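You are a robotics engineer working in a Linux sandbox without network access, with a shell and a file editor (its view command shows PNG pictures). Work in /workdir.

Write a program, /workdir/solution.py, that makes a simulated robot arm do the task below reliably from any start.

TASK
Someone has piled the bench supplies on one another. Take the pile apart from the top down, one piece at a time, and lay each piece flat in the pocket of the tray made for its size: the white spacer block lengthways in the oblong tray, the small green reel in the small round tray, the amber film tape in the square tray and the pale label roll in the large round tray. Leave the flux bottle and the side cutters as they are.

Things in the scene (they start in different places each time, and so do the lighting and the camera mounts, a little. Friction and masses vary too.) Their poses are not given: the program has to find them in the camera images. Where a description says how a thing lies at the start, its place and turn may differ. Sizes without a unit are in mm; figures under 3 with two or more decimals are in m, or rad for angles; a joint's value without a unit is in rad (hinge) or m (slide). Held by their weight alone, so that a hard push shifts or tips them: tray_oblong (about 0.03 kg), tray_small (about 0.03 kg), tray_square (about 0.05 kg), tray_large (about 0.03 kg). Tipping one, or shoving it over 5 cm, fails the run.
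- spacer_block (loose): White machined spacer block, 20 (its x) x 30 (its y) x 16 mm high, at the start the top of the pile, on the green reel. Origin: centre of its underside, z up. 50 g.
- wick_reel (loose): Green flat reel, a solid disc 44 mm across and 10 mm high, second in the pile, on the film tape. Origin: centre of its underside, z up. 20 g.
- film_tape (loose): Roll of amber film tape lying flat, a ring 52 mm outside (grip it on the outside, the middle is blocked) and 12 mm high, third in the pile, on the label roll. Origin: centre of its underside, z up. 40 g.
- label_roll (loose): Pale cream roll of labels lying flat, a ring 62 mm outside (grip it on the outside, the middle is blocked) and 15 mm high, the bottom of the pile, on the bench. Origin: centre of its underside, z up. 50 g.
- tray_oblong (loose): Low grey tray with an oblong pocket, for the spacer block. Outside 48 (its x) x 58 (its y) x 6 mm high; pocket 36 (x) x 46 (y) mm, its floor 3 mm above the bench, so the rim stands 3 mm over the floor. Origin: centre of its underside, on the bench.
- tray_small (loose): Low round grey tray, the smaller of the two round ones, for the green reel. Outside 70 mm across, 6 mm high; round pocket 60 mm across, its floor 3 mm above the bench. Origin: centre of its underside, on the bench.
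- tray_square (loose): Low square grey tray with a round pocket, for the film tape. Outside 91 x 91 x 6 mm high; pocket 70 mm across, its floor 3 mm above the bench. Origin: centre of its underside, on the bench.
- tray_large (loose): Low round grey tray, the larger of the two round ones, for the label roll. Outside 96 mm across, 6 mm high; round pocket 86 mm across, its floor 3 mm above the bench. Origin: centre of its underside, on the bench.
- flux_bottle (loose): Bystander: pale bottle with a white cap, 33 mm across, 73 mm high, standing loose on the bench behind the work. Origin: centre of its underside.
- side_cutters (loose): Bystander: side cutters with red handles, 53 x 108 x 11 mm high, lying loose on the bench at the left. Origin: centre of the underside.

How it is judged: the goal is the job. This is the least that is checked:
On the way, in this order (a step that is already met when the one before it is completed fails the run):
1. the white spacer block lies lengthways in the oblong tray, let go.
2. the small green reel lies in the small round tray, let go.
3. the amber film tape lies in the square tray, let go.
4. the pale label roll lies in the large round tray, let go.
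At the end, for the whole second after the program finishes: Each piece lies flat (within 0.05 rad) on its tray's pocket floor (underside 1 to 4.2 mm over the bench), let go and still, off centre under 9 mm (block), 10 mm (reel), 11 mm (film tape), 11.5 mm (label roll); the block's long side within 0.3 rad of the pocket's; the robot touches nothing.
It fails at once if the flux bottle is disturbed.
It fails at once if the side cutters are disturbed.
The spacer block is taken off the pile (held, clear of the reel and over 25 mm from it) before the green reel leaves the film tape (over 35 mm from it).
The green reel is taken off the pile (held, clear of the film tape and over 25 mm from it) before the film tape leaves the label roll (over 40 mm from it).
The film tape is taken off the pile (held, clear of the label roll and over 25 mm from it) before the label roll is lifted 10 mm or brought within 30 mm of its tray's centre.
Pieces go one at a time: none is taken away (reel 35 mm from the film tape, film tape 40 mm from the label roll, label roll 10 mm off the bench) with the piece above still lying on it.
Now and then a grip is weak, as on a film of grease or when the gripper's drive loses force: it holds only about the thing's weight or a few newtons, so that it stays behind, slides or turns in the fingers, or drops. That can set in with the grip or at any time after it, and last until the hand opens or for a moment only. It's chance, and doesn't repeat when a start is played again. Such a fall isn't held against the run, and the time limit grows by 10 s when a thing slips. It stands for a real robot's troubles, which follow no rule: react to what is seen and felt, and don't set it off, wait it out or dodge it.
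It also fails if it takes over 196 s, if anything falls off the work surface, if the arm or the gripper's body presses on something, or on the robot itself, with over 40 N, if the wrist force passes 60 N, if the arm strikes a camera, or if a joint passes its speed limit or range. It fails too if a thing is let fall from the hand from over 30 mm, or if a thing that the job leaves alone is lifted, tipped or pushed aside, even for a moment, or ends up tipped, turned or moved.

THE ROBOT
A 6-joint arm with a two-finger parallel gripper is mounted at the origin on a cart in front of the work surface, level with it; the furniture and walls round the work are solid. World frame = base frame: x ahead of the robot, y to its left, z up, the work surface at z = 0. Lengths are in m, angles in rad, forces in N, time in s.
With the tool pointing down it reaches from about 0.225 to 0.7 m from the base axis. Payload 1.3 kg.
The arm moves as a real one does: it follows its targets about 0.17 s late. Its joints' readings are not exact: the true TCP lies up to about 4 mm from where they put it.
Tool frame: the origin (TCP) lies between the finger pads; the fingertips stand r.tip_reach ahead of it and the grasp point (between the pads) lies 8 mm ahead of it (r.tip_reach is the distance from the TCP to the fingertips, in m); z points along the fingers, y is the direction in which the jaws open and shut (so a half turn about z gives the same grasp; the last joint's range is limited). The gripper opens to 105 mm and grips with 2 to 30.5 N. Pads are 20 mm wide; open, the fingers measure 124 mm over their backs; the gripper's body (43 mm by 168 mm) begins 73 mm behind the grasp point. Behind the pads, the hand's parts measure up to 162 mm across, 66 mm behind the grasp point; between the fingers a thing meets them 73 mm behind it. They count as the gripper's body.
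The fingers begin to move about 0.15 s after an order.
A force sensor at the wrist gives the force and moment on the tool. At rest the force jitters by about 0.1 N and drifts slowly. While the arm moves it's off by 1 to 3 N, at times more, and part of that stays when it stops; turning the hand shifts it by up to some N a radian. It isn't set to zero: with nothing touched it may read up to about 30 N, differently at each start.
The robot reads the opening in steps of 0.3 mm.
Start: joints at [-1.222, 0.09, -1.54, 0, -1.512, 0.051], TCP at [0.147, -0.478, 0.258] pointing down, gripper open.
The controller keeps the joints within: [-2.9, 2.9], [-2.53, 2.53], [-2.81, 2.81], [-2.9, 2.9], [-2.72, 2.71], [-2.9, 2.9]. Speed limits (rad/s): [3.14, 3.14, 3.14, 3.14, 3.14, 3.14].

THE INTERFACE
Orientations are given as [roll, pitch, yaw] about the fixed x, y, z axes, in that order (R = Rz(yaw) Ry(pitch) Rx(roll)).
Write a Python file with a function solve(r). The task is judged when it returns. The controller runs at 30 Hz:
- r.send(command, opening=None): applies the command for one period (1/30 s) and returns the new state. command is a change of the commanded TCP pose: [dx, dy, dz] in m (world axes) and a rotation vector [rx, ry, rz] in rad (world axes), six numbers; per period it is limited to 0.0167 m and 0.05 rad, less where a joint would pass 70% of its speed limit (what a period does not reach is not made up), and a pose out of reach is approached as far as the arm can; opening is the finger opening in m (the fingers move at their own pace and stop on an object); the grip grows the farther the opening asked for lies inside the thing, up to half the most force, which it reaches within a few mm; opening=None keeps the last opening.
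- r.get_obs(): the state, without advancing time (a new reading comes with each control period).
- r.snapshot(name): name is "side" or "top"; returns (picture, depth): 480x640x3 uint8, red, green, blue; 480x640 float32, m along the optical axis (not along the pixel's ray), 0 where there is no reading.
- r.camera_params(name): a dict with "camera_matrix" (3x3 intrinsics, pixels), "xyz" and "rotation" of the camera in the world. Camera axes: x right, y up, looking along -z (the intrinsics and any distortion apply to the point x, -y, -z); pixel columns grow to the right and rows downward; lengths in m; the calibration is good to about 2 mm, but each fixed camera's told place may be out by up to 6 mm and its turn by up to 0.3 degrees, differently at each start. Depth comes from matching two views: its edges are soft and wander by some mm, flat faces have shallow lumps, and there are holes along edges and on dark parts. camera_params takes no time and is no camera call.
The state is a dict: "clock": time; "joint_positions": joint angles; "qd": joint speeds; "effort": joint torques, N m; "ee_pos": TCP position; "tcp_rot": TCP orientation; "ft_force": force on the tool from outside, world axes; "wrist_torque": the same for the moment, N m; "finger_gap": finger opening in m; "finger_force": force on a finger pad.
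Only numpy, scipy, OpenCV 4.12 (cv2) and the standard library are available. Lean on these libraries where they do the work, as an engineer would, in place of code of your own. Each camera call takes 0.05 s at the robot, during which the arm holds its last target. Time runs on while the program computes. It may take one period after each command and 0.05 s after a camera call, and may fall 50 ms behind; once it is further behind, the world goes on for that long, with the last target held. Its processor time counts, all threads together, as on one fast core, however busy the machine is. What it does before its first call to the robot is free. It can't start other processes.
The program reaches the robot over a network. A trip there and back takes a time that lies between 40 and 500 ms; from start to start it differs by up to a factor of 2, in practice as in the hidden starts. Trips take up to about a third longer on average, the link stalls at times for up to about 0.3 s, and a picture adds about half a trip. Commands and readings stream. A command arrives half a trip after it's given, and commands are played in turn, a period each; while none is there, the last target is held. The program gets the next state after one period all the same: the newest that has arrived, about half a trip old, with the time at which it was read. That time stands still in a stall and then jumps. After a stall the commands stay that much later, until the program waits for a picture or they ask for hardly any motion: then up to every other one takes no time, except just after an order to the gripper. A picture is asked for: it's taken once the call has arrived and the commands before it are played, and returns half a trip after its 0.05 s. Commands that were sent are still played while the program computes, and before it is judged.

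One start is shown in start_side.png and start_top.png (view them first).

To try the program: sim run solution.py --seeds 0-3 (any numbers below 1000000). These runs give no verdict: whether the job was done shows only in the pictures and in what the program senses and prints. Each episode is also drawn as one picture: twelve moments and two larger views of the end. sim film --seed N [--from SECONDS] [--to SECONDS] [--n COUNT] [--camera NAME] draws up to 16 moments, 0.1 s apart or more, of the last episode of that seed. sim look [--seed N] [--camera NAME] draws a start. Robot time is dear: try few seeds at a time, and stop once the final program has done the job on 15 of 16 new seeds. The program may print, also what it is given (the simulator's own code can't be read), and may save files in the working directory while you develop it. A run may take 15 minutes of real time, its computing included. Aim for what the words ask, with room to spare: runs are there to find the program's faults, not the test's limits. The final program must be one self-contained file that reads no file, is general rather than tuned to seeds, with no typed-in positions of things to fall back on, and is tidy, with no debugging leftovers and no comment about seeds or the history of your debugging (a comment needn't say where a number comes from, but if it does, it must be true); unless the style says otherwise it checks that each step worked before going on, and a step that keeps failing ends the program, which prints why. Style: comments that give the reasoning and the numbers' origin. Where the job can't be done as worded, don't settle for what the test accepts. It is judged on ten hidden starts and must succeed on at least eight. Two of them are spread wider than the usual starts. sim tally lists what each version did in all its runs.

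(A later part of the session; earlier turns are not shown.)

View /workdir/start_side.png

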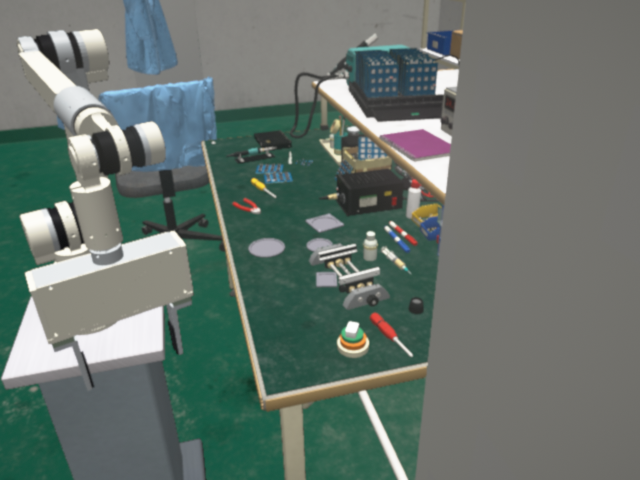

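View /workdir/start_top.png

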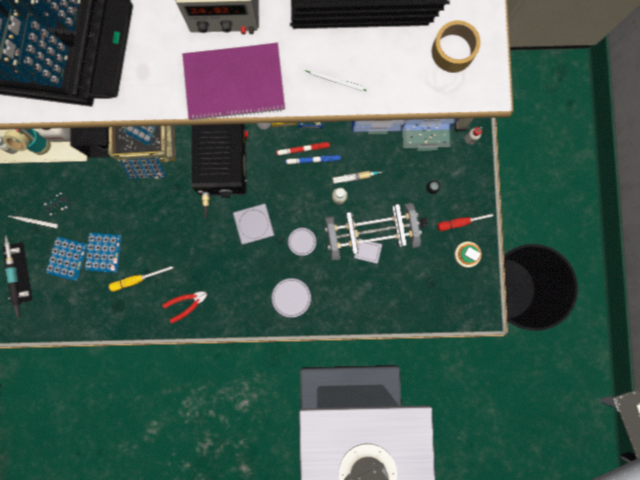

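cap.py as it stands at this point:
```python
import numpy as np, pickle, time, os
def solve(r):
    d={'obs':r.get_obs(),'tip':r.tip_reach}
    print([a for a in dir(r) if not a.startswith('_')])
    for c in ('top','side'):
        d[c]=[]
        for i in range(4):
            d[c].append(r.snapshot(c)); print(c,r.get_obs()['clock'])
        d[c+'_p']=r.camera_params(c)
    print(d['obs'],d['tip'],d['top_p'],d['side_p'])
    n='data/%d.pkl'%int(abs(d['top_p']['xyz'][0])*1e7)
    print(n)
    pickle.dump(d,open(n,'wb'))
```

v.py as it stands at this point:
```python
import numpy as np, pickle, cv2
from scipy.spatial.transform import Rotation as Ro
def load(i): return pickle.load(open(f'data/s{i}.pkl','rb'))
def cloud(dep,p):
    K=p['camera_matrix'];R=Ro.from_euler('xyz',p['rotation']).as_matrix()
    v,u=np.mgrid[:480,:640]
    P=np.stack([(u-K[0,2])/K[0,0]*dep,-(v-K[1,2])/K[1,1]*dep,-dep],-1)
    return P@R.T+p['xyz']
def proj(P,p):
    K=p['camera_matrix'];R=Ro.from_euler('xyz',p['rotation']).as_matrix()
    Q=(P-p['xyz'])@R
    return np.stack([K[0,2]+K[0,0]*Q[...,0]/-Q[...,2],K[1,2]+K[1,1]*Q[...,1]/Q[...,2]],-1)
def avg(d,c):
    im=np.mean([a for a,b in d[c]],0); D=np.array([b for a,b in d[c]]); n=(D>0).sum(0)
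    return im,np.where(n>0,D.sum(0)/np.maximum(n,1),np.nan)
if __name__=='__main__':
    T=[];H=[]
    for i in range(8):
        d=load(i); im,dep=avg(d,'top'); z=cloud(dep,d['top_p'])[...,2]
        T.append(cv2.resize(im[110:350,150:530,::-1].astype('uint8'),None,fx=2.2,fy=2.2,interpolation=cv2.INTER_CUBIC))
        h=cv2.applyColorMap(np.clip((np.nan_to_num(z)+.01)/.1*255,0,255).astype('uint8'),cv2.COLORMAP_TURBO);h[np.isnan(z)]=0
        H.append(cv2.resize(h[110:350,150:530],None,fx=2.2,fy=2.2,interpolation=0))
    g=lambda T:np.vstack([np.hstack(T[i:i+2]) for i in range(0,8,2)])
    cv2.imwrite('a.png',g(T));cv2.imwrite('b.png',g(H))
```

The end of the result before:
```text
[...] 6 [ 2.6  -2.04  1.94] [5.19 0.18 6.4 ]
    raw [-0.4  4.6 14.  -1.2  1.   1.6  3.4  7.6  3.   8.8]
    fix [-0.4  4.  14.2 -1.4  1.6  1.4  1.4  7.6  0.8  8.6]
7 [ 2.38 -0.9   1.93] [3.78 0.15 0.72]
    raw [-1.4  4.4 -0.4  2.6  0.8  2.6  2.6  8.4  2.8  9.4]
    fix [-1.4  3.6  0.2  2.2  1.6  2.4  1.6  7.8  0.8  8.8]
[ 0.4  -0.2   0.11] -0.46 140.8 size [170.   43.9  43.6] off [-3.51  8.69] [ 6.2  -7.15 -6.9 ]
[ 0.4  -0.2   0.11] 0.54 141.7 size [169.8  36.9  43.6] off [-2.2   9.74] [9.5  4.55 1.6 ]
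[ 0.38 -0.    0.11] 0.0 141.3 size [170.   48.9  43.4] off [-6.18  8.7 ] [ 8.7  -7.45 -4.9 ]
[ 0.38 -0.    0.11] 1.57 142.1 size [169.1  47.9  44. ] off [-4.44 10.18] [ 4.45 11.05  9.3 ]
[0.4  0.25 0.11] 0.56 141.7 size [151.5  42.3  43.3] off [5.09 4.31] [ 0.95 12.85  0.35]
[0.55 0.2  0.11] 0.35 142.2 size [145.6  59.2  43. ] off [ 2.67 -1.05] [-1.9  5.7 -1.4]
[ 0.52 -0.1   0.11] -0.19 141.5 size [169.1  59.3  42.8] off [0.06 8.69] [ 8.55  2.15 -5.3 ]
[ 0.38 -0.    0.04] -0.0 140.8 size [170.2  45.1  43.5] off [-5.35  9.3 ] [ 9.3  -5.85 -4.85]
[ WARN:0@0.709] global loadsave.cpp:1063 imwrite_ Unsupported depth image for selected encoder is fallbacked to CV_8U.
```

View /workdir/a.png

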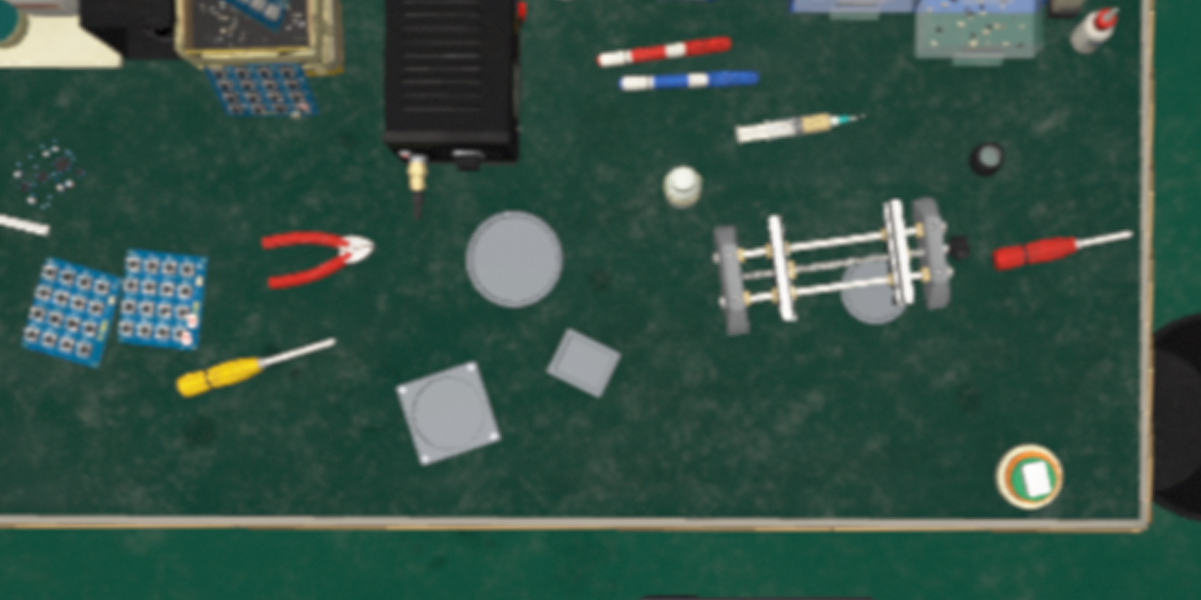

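```bash
cd /workdir; time (for s in $(seq 8 55); do sim look --seed $s --camera top >/dev/null; done); ls pics | head -5; python3 -c "
import cv2,glob,numpy as np
T=[]
for s in range(8,56):
    im=cv2.imread(glob.glob(f'pics/look_{s}[._]*')[0]); sh=im.shape; k=sh[1]/640
    t=cv2.resize(im[int(140*k):int(350*k),int(170*k):int(520*k)],(333,200));cv2.putText(t,str(s),(3,195),0,.6,(0,255,255),2);T.append(t)
print(sh)
cv2.imwrite('a.png',np.vstack([np.hstack(T[i:i+6]) for i in range(0,48,6)]))"
```

View /workdir/a.png

```text
film_9_1.png
look_1.png
look_10.png
look_11.png
look_12.png

real	2m37.729s
user	0m1.974s
sys	0m0.581s
Traceback (most recent call last):
  File "<string>", line 5, in <module>
    im=cv2.imread(glob.glob(f'pics/look_{s}[._]*')[0]); sh=im.shape; k=sh[1]/640
                  ~~~~~~~~~~~~~~~~~~~~~~~~~~~~~~~~^^^
IndexError: list index out of range
```

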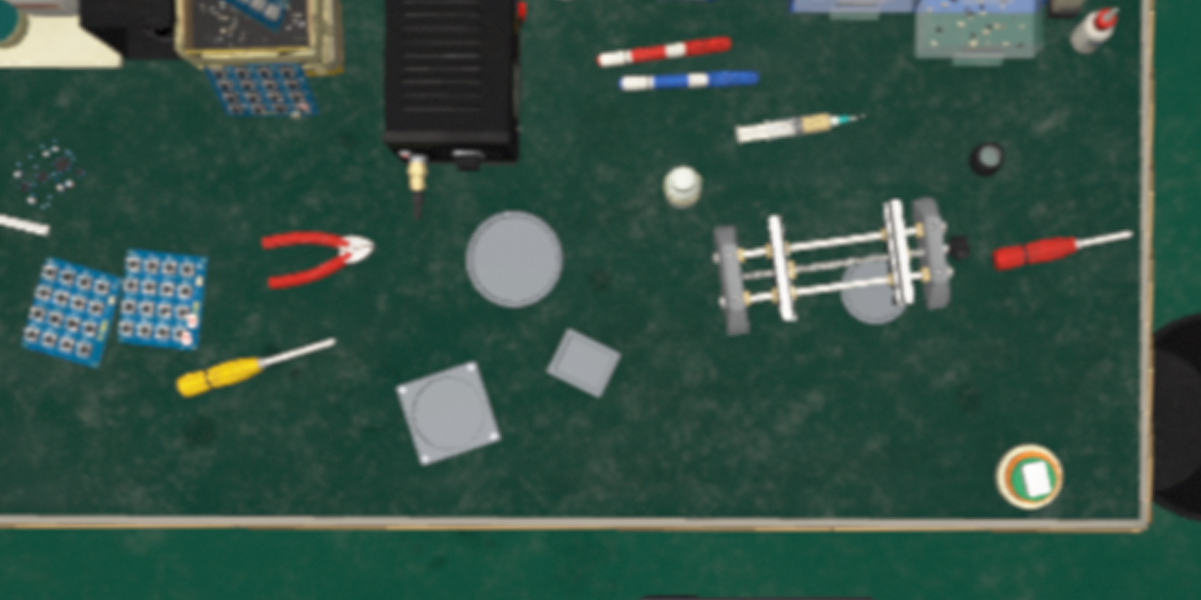

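```bash
cd /workdir; ls pics | wc -l; python3 -c "
import cv2,glob,numpy as np
T=[]
for s in range(8,56):
    im=cv2.imread(f'pics/look_{s-6}.png'); sh=im.shape; k=sh[1]/640
    t=cv2.resize(im[int(140*k):int(350*k),int(170*k):int(520*k)],(333,200));cv2.putText(t,str(s),(3,195),0,.6,(0,255,255),2);T.append(t)
print(sh)
cv2.imwrite('a.png',np.vstack([np.hstack(T[i:i+6]) for i in range(0,48,6)]))"
```

View /workdir/a.png

```text
50
[ WARN:0@0.010] global loadsave.cpp:275 findDecoder imread_('pics/look_2.png'): can't open/read file: check file path/integrity
Traceback (most recent call last):
  File "<string>", line 5, in <module>
    im=cv2.imread(f'pics/look_{s-6}.png'); sh=im.shape; k=sh[1]/640
                                              ^^^^^^^^
AttributeError: 'NoneType' object has no attribute 'shape'
```

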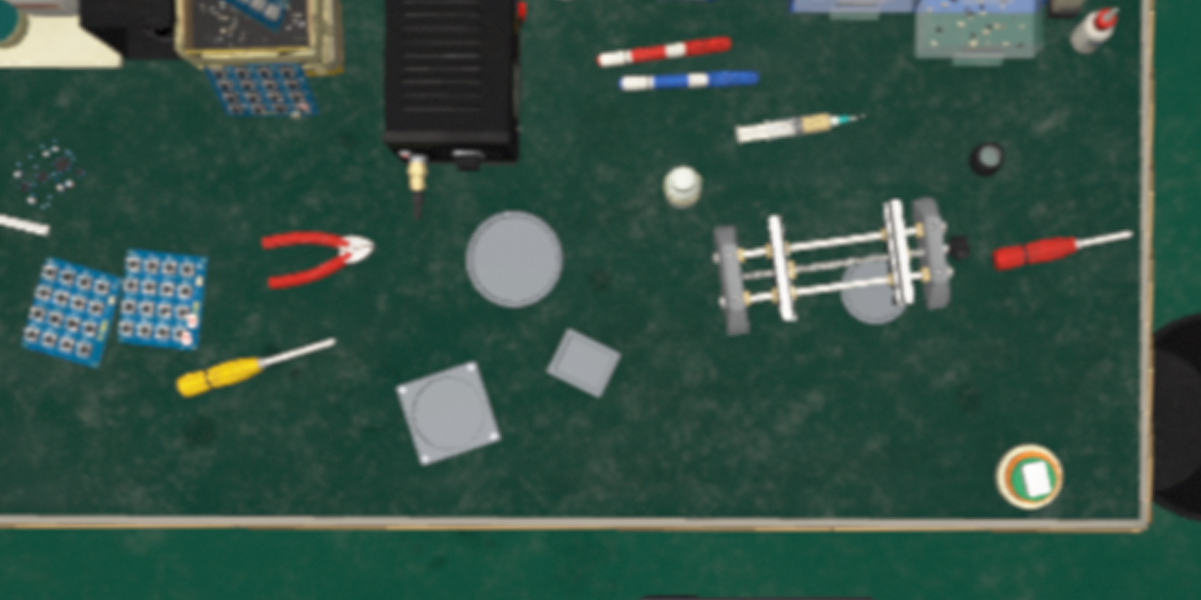

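```bash
cd /workdir; ls -tr pics | tr '\n' ' '; python3 -c "
import cv2,glob,os,shutil,numpy as np
T=[]
F=sorted(glob.glob('pics/look_*'),key=os.path.getmtime)[-48:]
for s,f in zip(range(8,56),F):
    shutil.copy(f,f'data/look{s}.png')
    im=cv2.imread(f); sh=im.shape; k=sh[1]/640
    t=cv2.resize(im[int(140*k):int(350*k),int(170*k):int(520*k)],(333,200));cv2.putText(t,str(s),(3,195),0,.6,(0,255,255),2);T.append(t)
print(sh)
cv2.imwrite('a.png',np.vstack([np.hstack(T[i:i+6]) for i in range(0,48,6)]))"
```

```text
look_1.png film_9_1.png look_3.png look_4.png look_5.png look_6.png look_7.png look_8.png look_9.png look_10.png look_11.png look_12.png look_13.png look_14.png look_15.png look_16.png look_17.png look_18.png look_19.png look_20.png look_21.png look_22.png look_23.png look_24.png look_25.png look_26.png look_27.png look_28.png look_29.png look_30.png look_31.png look_32.png look_33.png look_34.png look_35.png look_36.png look_37.png look_38.png look_39.png look_40.png look_41.png look_42.png look_43.png look_44.png look_45.png look_46.png look_47.png look_48.png look_49.png look_50.png (480, 640, 3)
```

View /workdir/a.png

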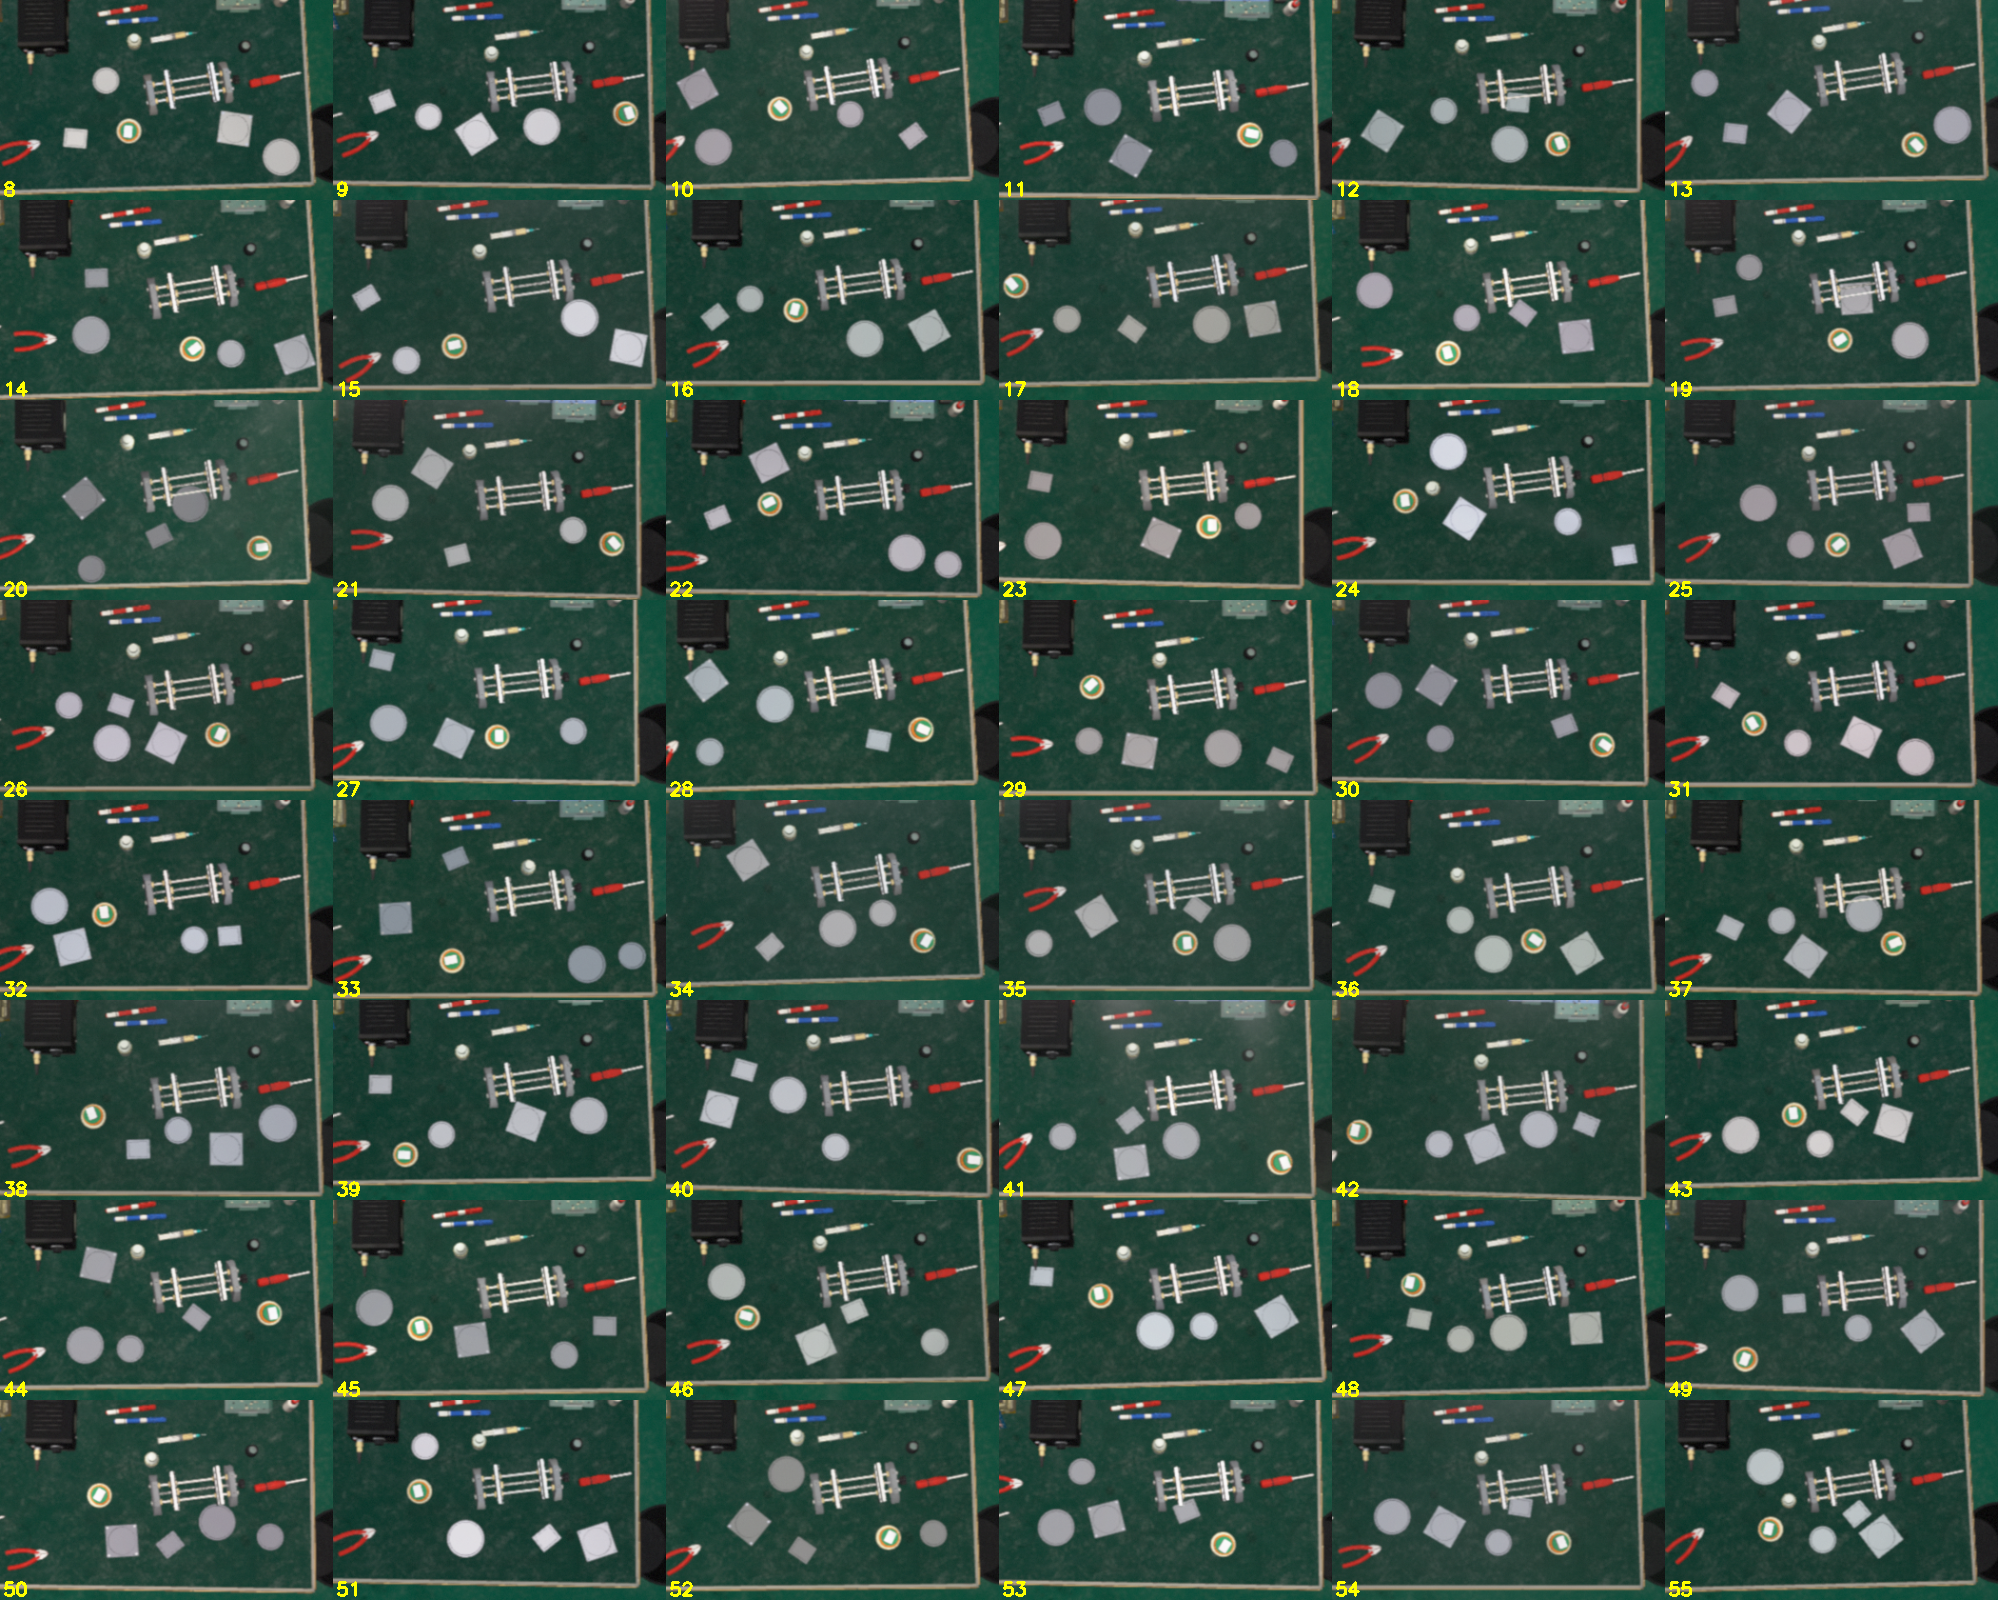

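```bash
cd /workdir; cat > cap.py <<'E'
import pickle
def solve(r):
    d={'obs':r.get_obs()}
    for c,n in (('top',3),('side',1)):
        d[c]=[r.snapshot(c) for i in range(n)]; d[c+'_p']=r.camera_params(c)
    pickle.dump(d,open('data/new.pkl','wb'))
E
for s in 12 18 19 20 24 27 33 37 47 53 54 55; do sim run cap.py --seeds $s | head -1; mv data/new.pkl data/s$s.pkl; done
cat > v4.py <<'E'
from v import *
T=[]
for i in (0,12,19,20,54,53):
    d=load(i); im,dep=avg(d,'top'); P=cloud(dep,d['top_p']);z=P[...,2]
    u,v=proj(np.array([.57,-.03,.02]),d['top_p']).astype(int)
    a=cv2.resize(im[v-40:v+45,u-65:u+65,::-1].astype('uint8'),(520,340),interpolation=2)
    h=cv2.applyColorMap(np.clip((np.nan_to_num(z)+.01)/.1*255,0,255).astype('uint8'),cv2.COLORMAP_TURBO)
    b=cv2.resize(h[v-40:v+45,u-65:u+65],(520,340),interpolation=0)
    u,v=proj(np.array([.57,-.03,.02]),d['side_p']).astype(int)
    c=cv2.resize(d['side'][0][0][v-42:v+43,u-65:u+65,::-1],(520,340),interpolation=2)
    T.append(np.hstack([a,b,c]))
    if i==19:
        for y in (-.02,0.024):
          m=(abs(P[...,1]-y)<.004)&(abs(P[...,0]-.58)<.07);Q=P[m]
          print([(x,int(np.median(Q[abs(Q[:,0]*1e3-x)<2.1,2])*1e3)) for x in range(520,645,4)])
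cv2.imwrite('a.png',np.vstack(T))
E
python3 v4.py
```

View /workdir/a.png

```text
seed 12: ran (2.62 s)
seed 18: ran (2.53 s)
seed 19: ran (2.48 s)
seed 20: ran (2.5 s)
seed 24: ran (2.69 s)
seed 27: ran (2.93 s)
seed 33: ran (2.56 s)
seed 37: ran (2.4 s)
seed 47: ran (3.28 s)
seed 53: ran (2.94 s)
seed 54: ran (2.92 s)
seed 55: ran (2.58 s)
[(520, 4), (524, 0), (528, 2), (532, 2), (536, 0), (540, -1), (544, 1), (548, 1), (552, 1), (556, 6), (560, 14), (564, 12), (568, 6), (572, 2), (576, 3), (580, 11), (584, 17), (588, 10), (592, 5), (596, 1), (600, 3), (604, 15), (608, 15), (612, 7), (616, 1), (620, 0), (624, 0), (628, 0), (632, 0), (636, 0), (640, 3), (644, 0)]
[(520, 1), (524, 2), (528, 14), (532, 45), (536, 49), (540, 50), (544, 51), (548, 54), (552, 51), (556, 50), (560, 47), (564, 47), (568, 44), (572, 42), (576, 39), (580, 35), (584, 30), (588, 28), (592, 28), (596, 28), (600, 29), (604, 27), (608, 19), (612, 15), (616, 14), (620, 9), (624, 6), (628, 6), (632, 4), (636, 1), (640, 1), (644, 1)]
```

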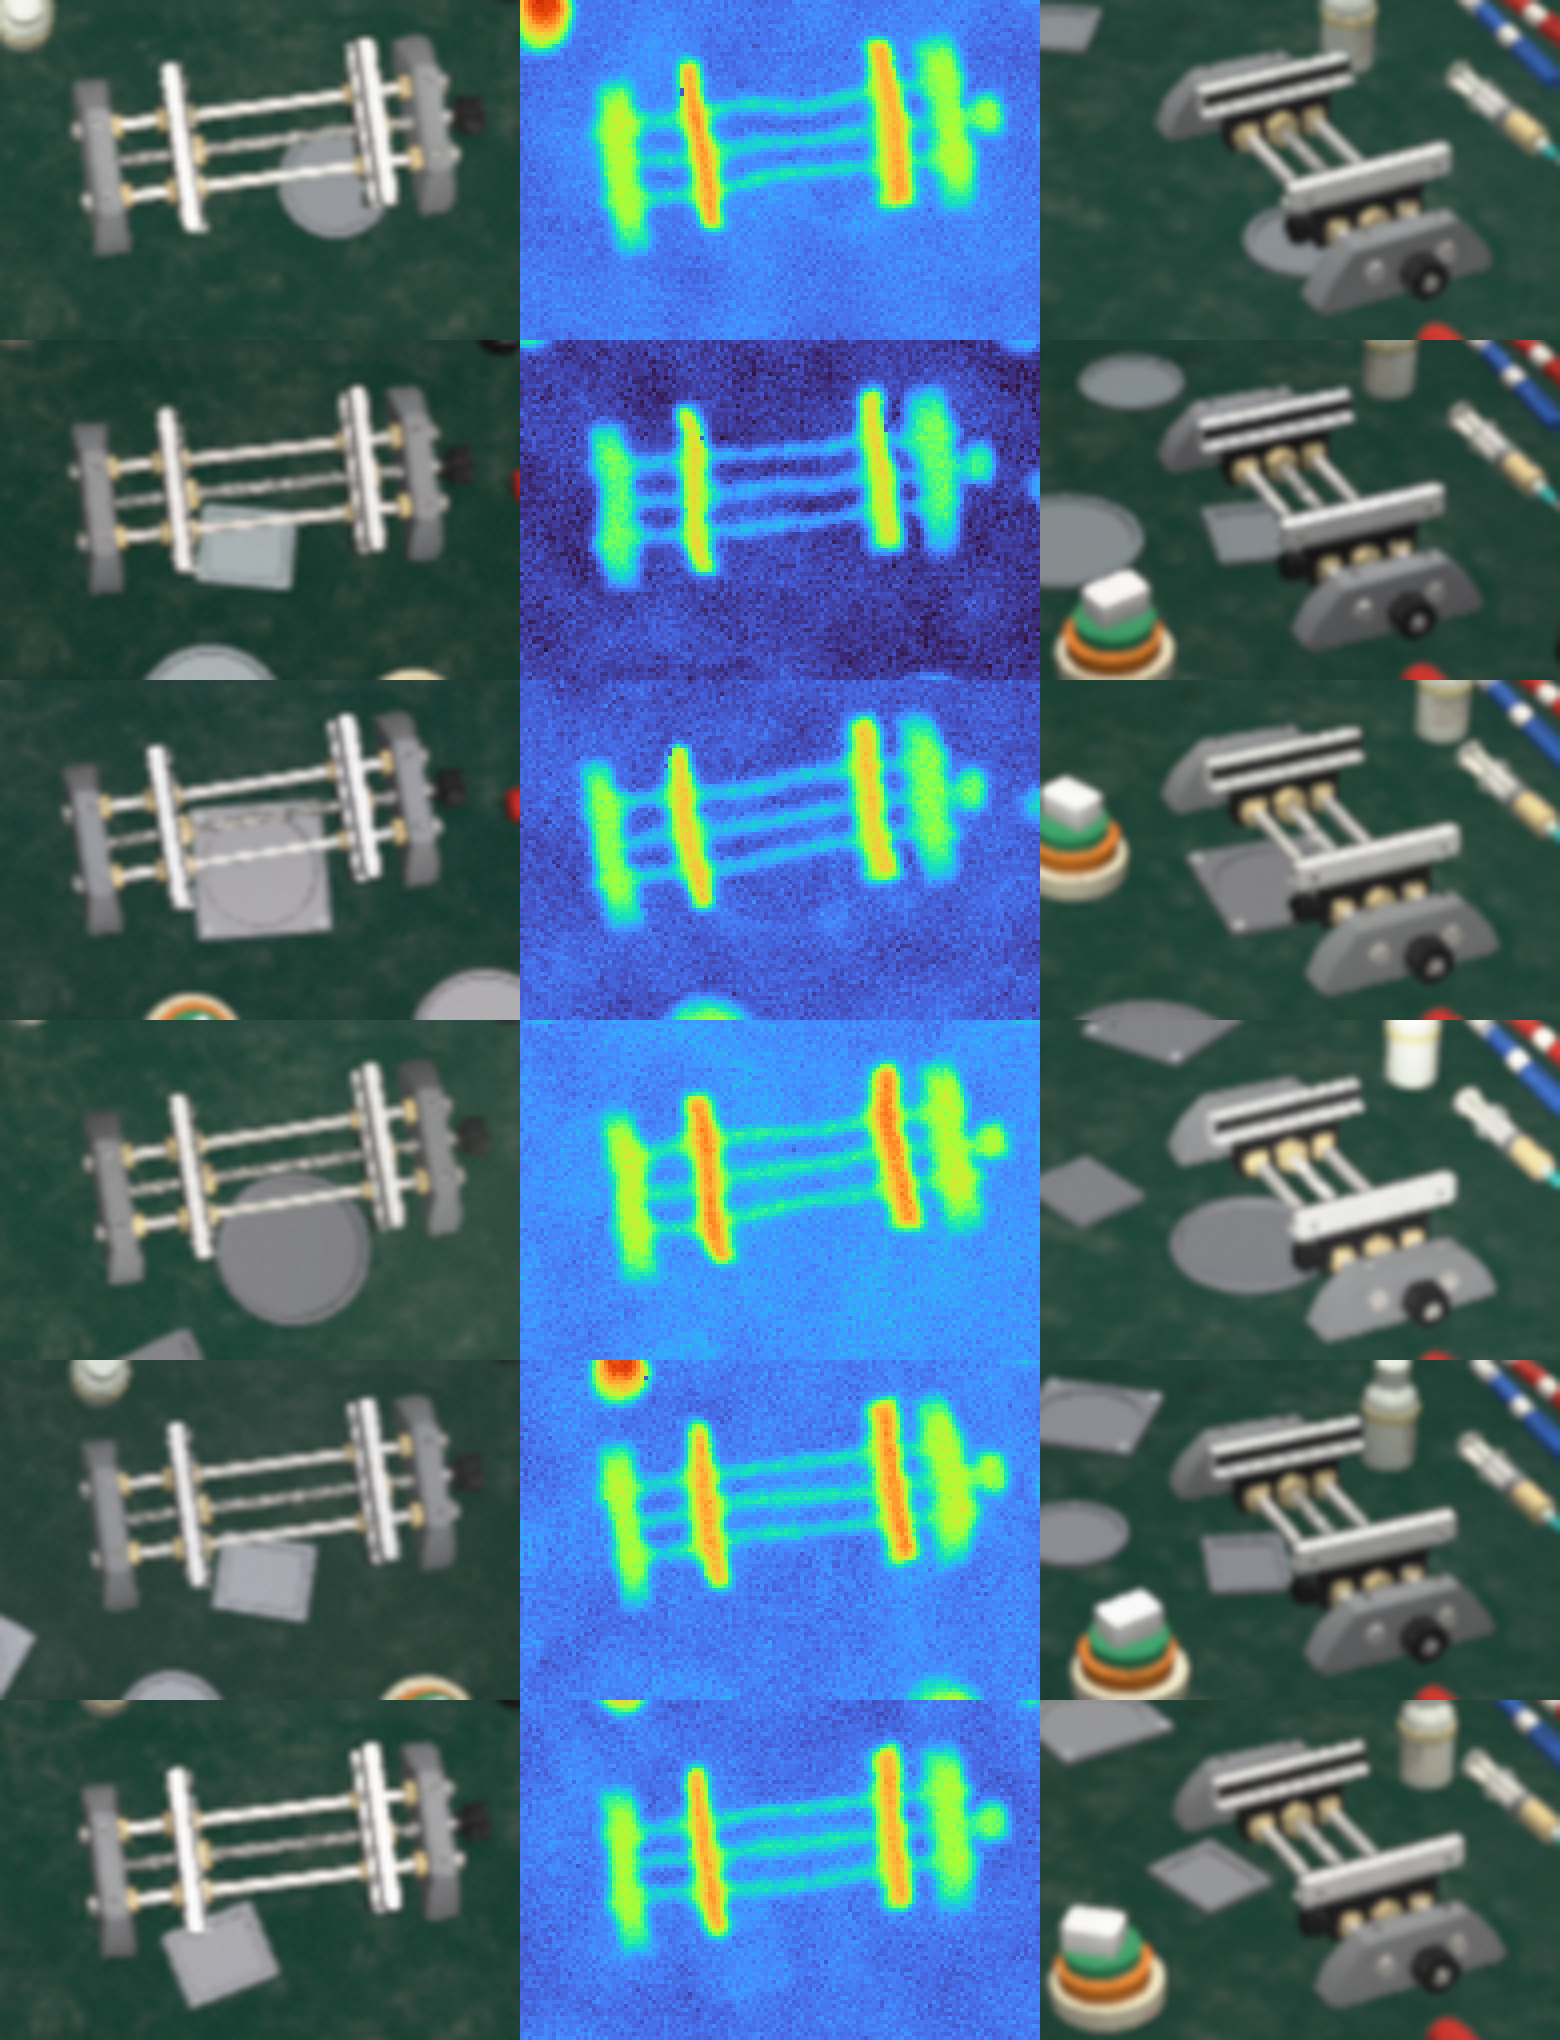

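```bash
cd /workdir; cat > cap3.py <<'E'
import numpy as np
def solve(r):
    o=r.get_obs(); S={'p':o['ee_pos']+[0,0,.0014],'y':o['tcp_rot'][2]}
    def send(d,op=None):
        o=r.send(d,op); S['p']=S['p']+d[:3]; S['y']+=d[5]; return o
    def move(p,y,op=None,v=.25):
        d=np.array(p)-S['p']; dy=y-S['y']; n=int(30*max(np.linalg.norm(d)/v*1.57,abs(dy)/1.2*1.57,.4))+1
        s=np.diff((1-np.cos(np.linspace(0,np.pi,n+1)))/2)
        for k in s: send(np.r_[d*k,0,0,dy*k],op)
        for k in range(20): o=send(np.zeros(6))
        return o
    for x,y,z in ((.563,-.02,.06),(.548,.024,.085)):
        move((x,y,.12),0,0.);o=move((x,y,z),0);f0=o['ft_force']
        while o['ee_pos'][2]>z-.03:
            o=send(np.r_[0,0,-.005/30*(o['ee_pos'][2]-S['p'][2]<.0015),0,0,0])
            if o['ft_force'][2]-f0[2]>2.5: break
        print(o['clock'],o['ee_pos']-[0,0,.019],o['ft_force']-f0)
        move((x,y,.12),0)
E
sim run cap3.py --seeds 19
```

```text
seed 19: ran (16.4 s)
  peaks (forces smoothed over 0.04 s; joint_speed as a share of its limit): {'wrist_N': 8.01, 'joint_speed': 0.18}
  printed:
    8.6833 [ 0.56326324 -0.02063241  0.02930477] [-1.59335806  0.01851807  2.60070492]
    13.7833 [0.54822559 0.02339443 0.0599365 ] [-1.92661051  0.24973815  2.56524655]
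seed 19 drawn, picture: /workdir/pics/film_22_19.png
1 run
```

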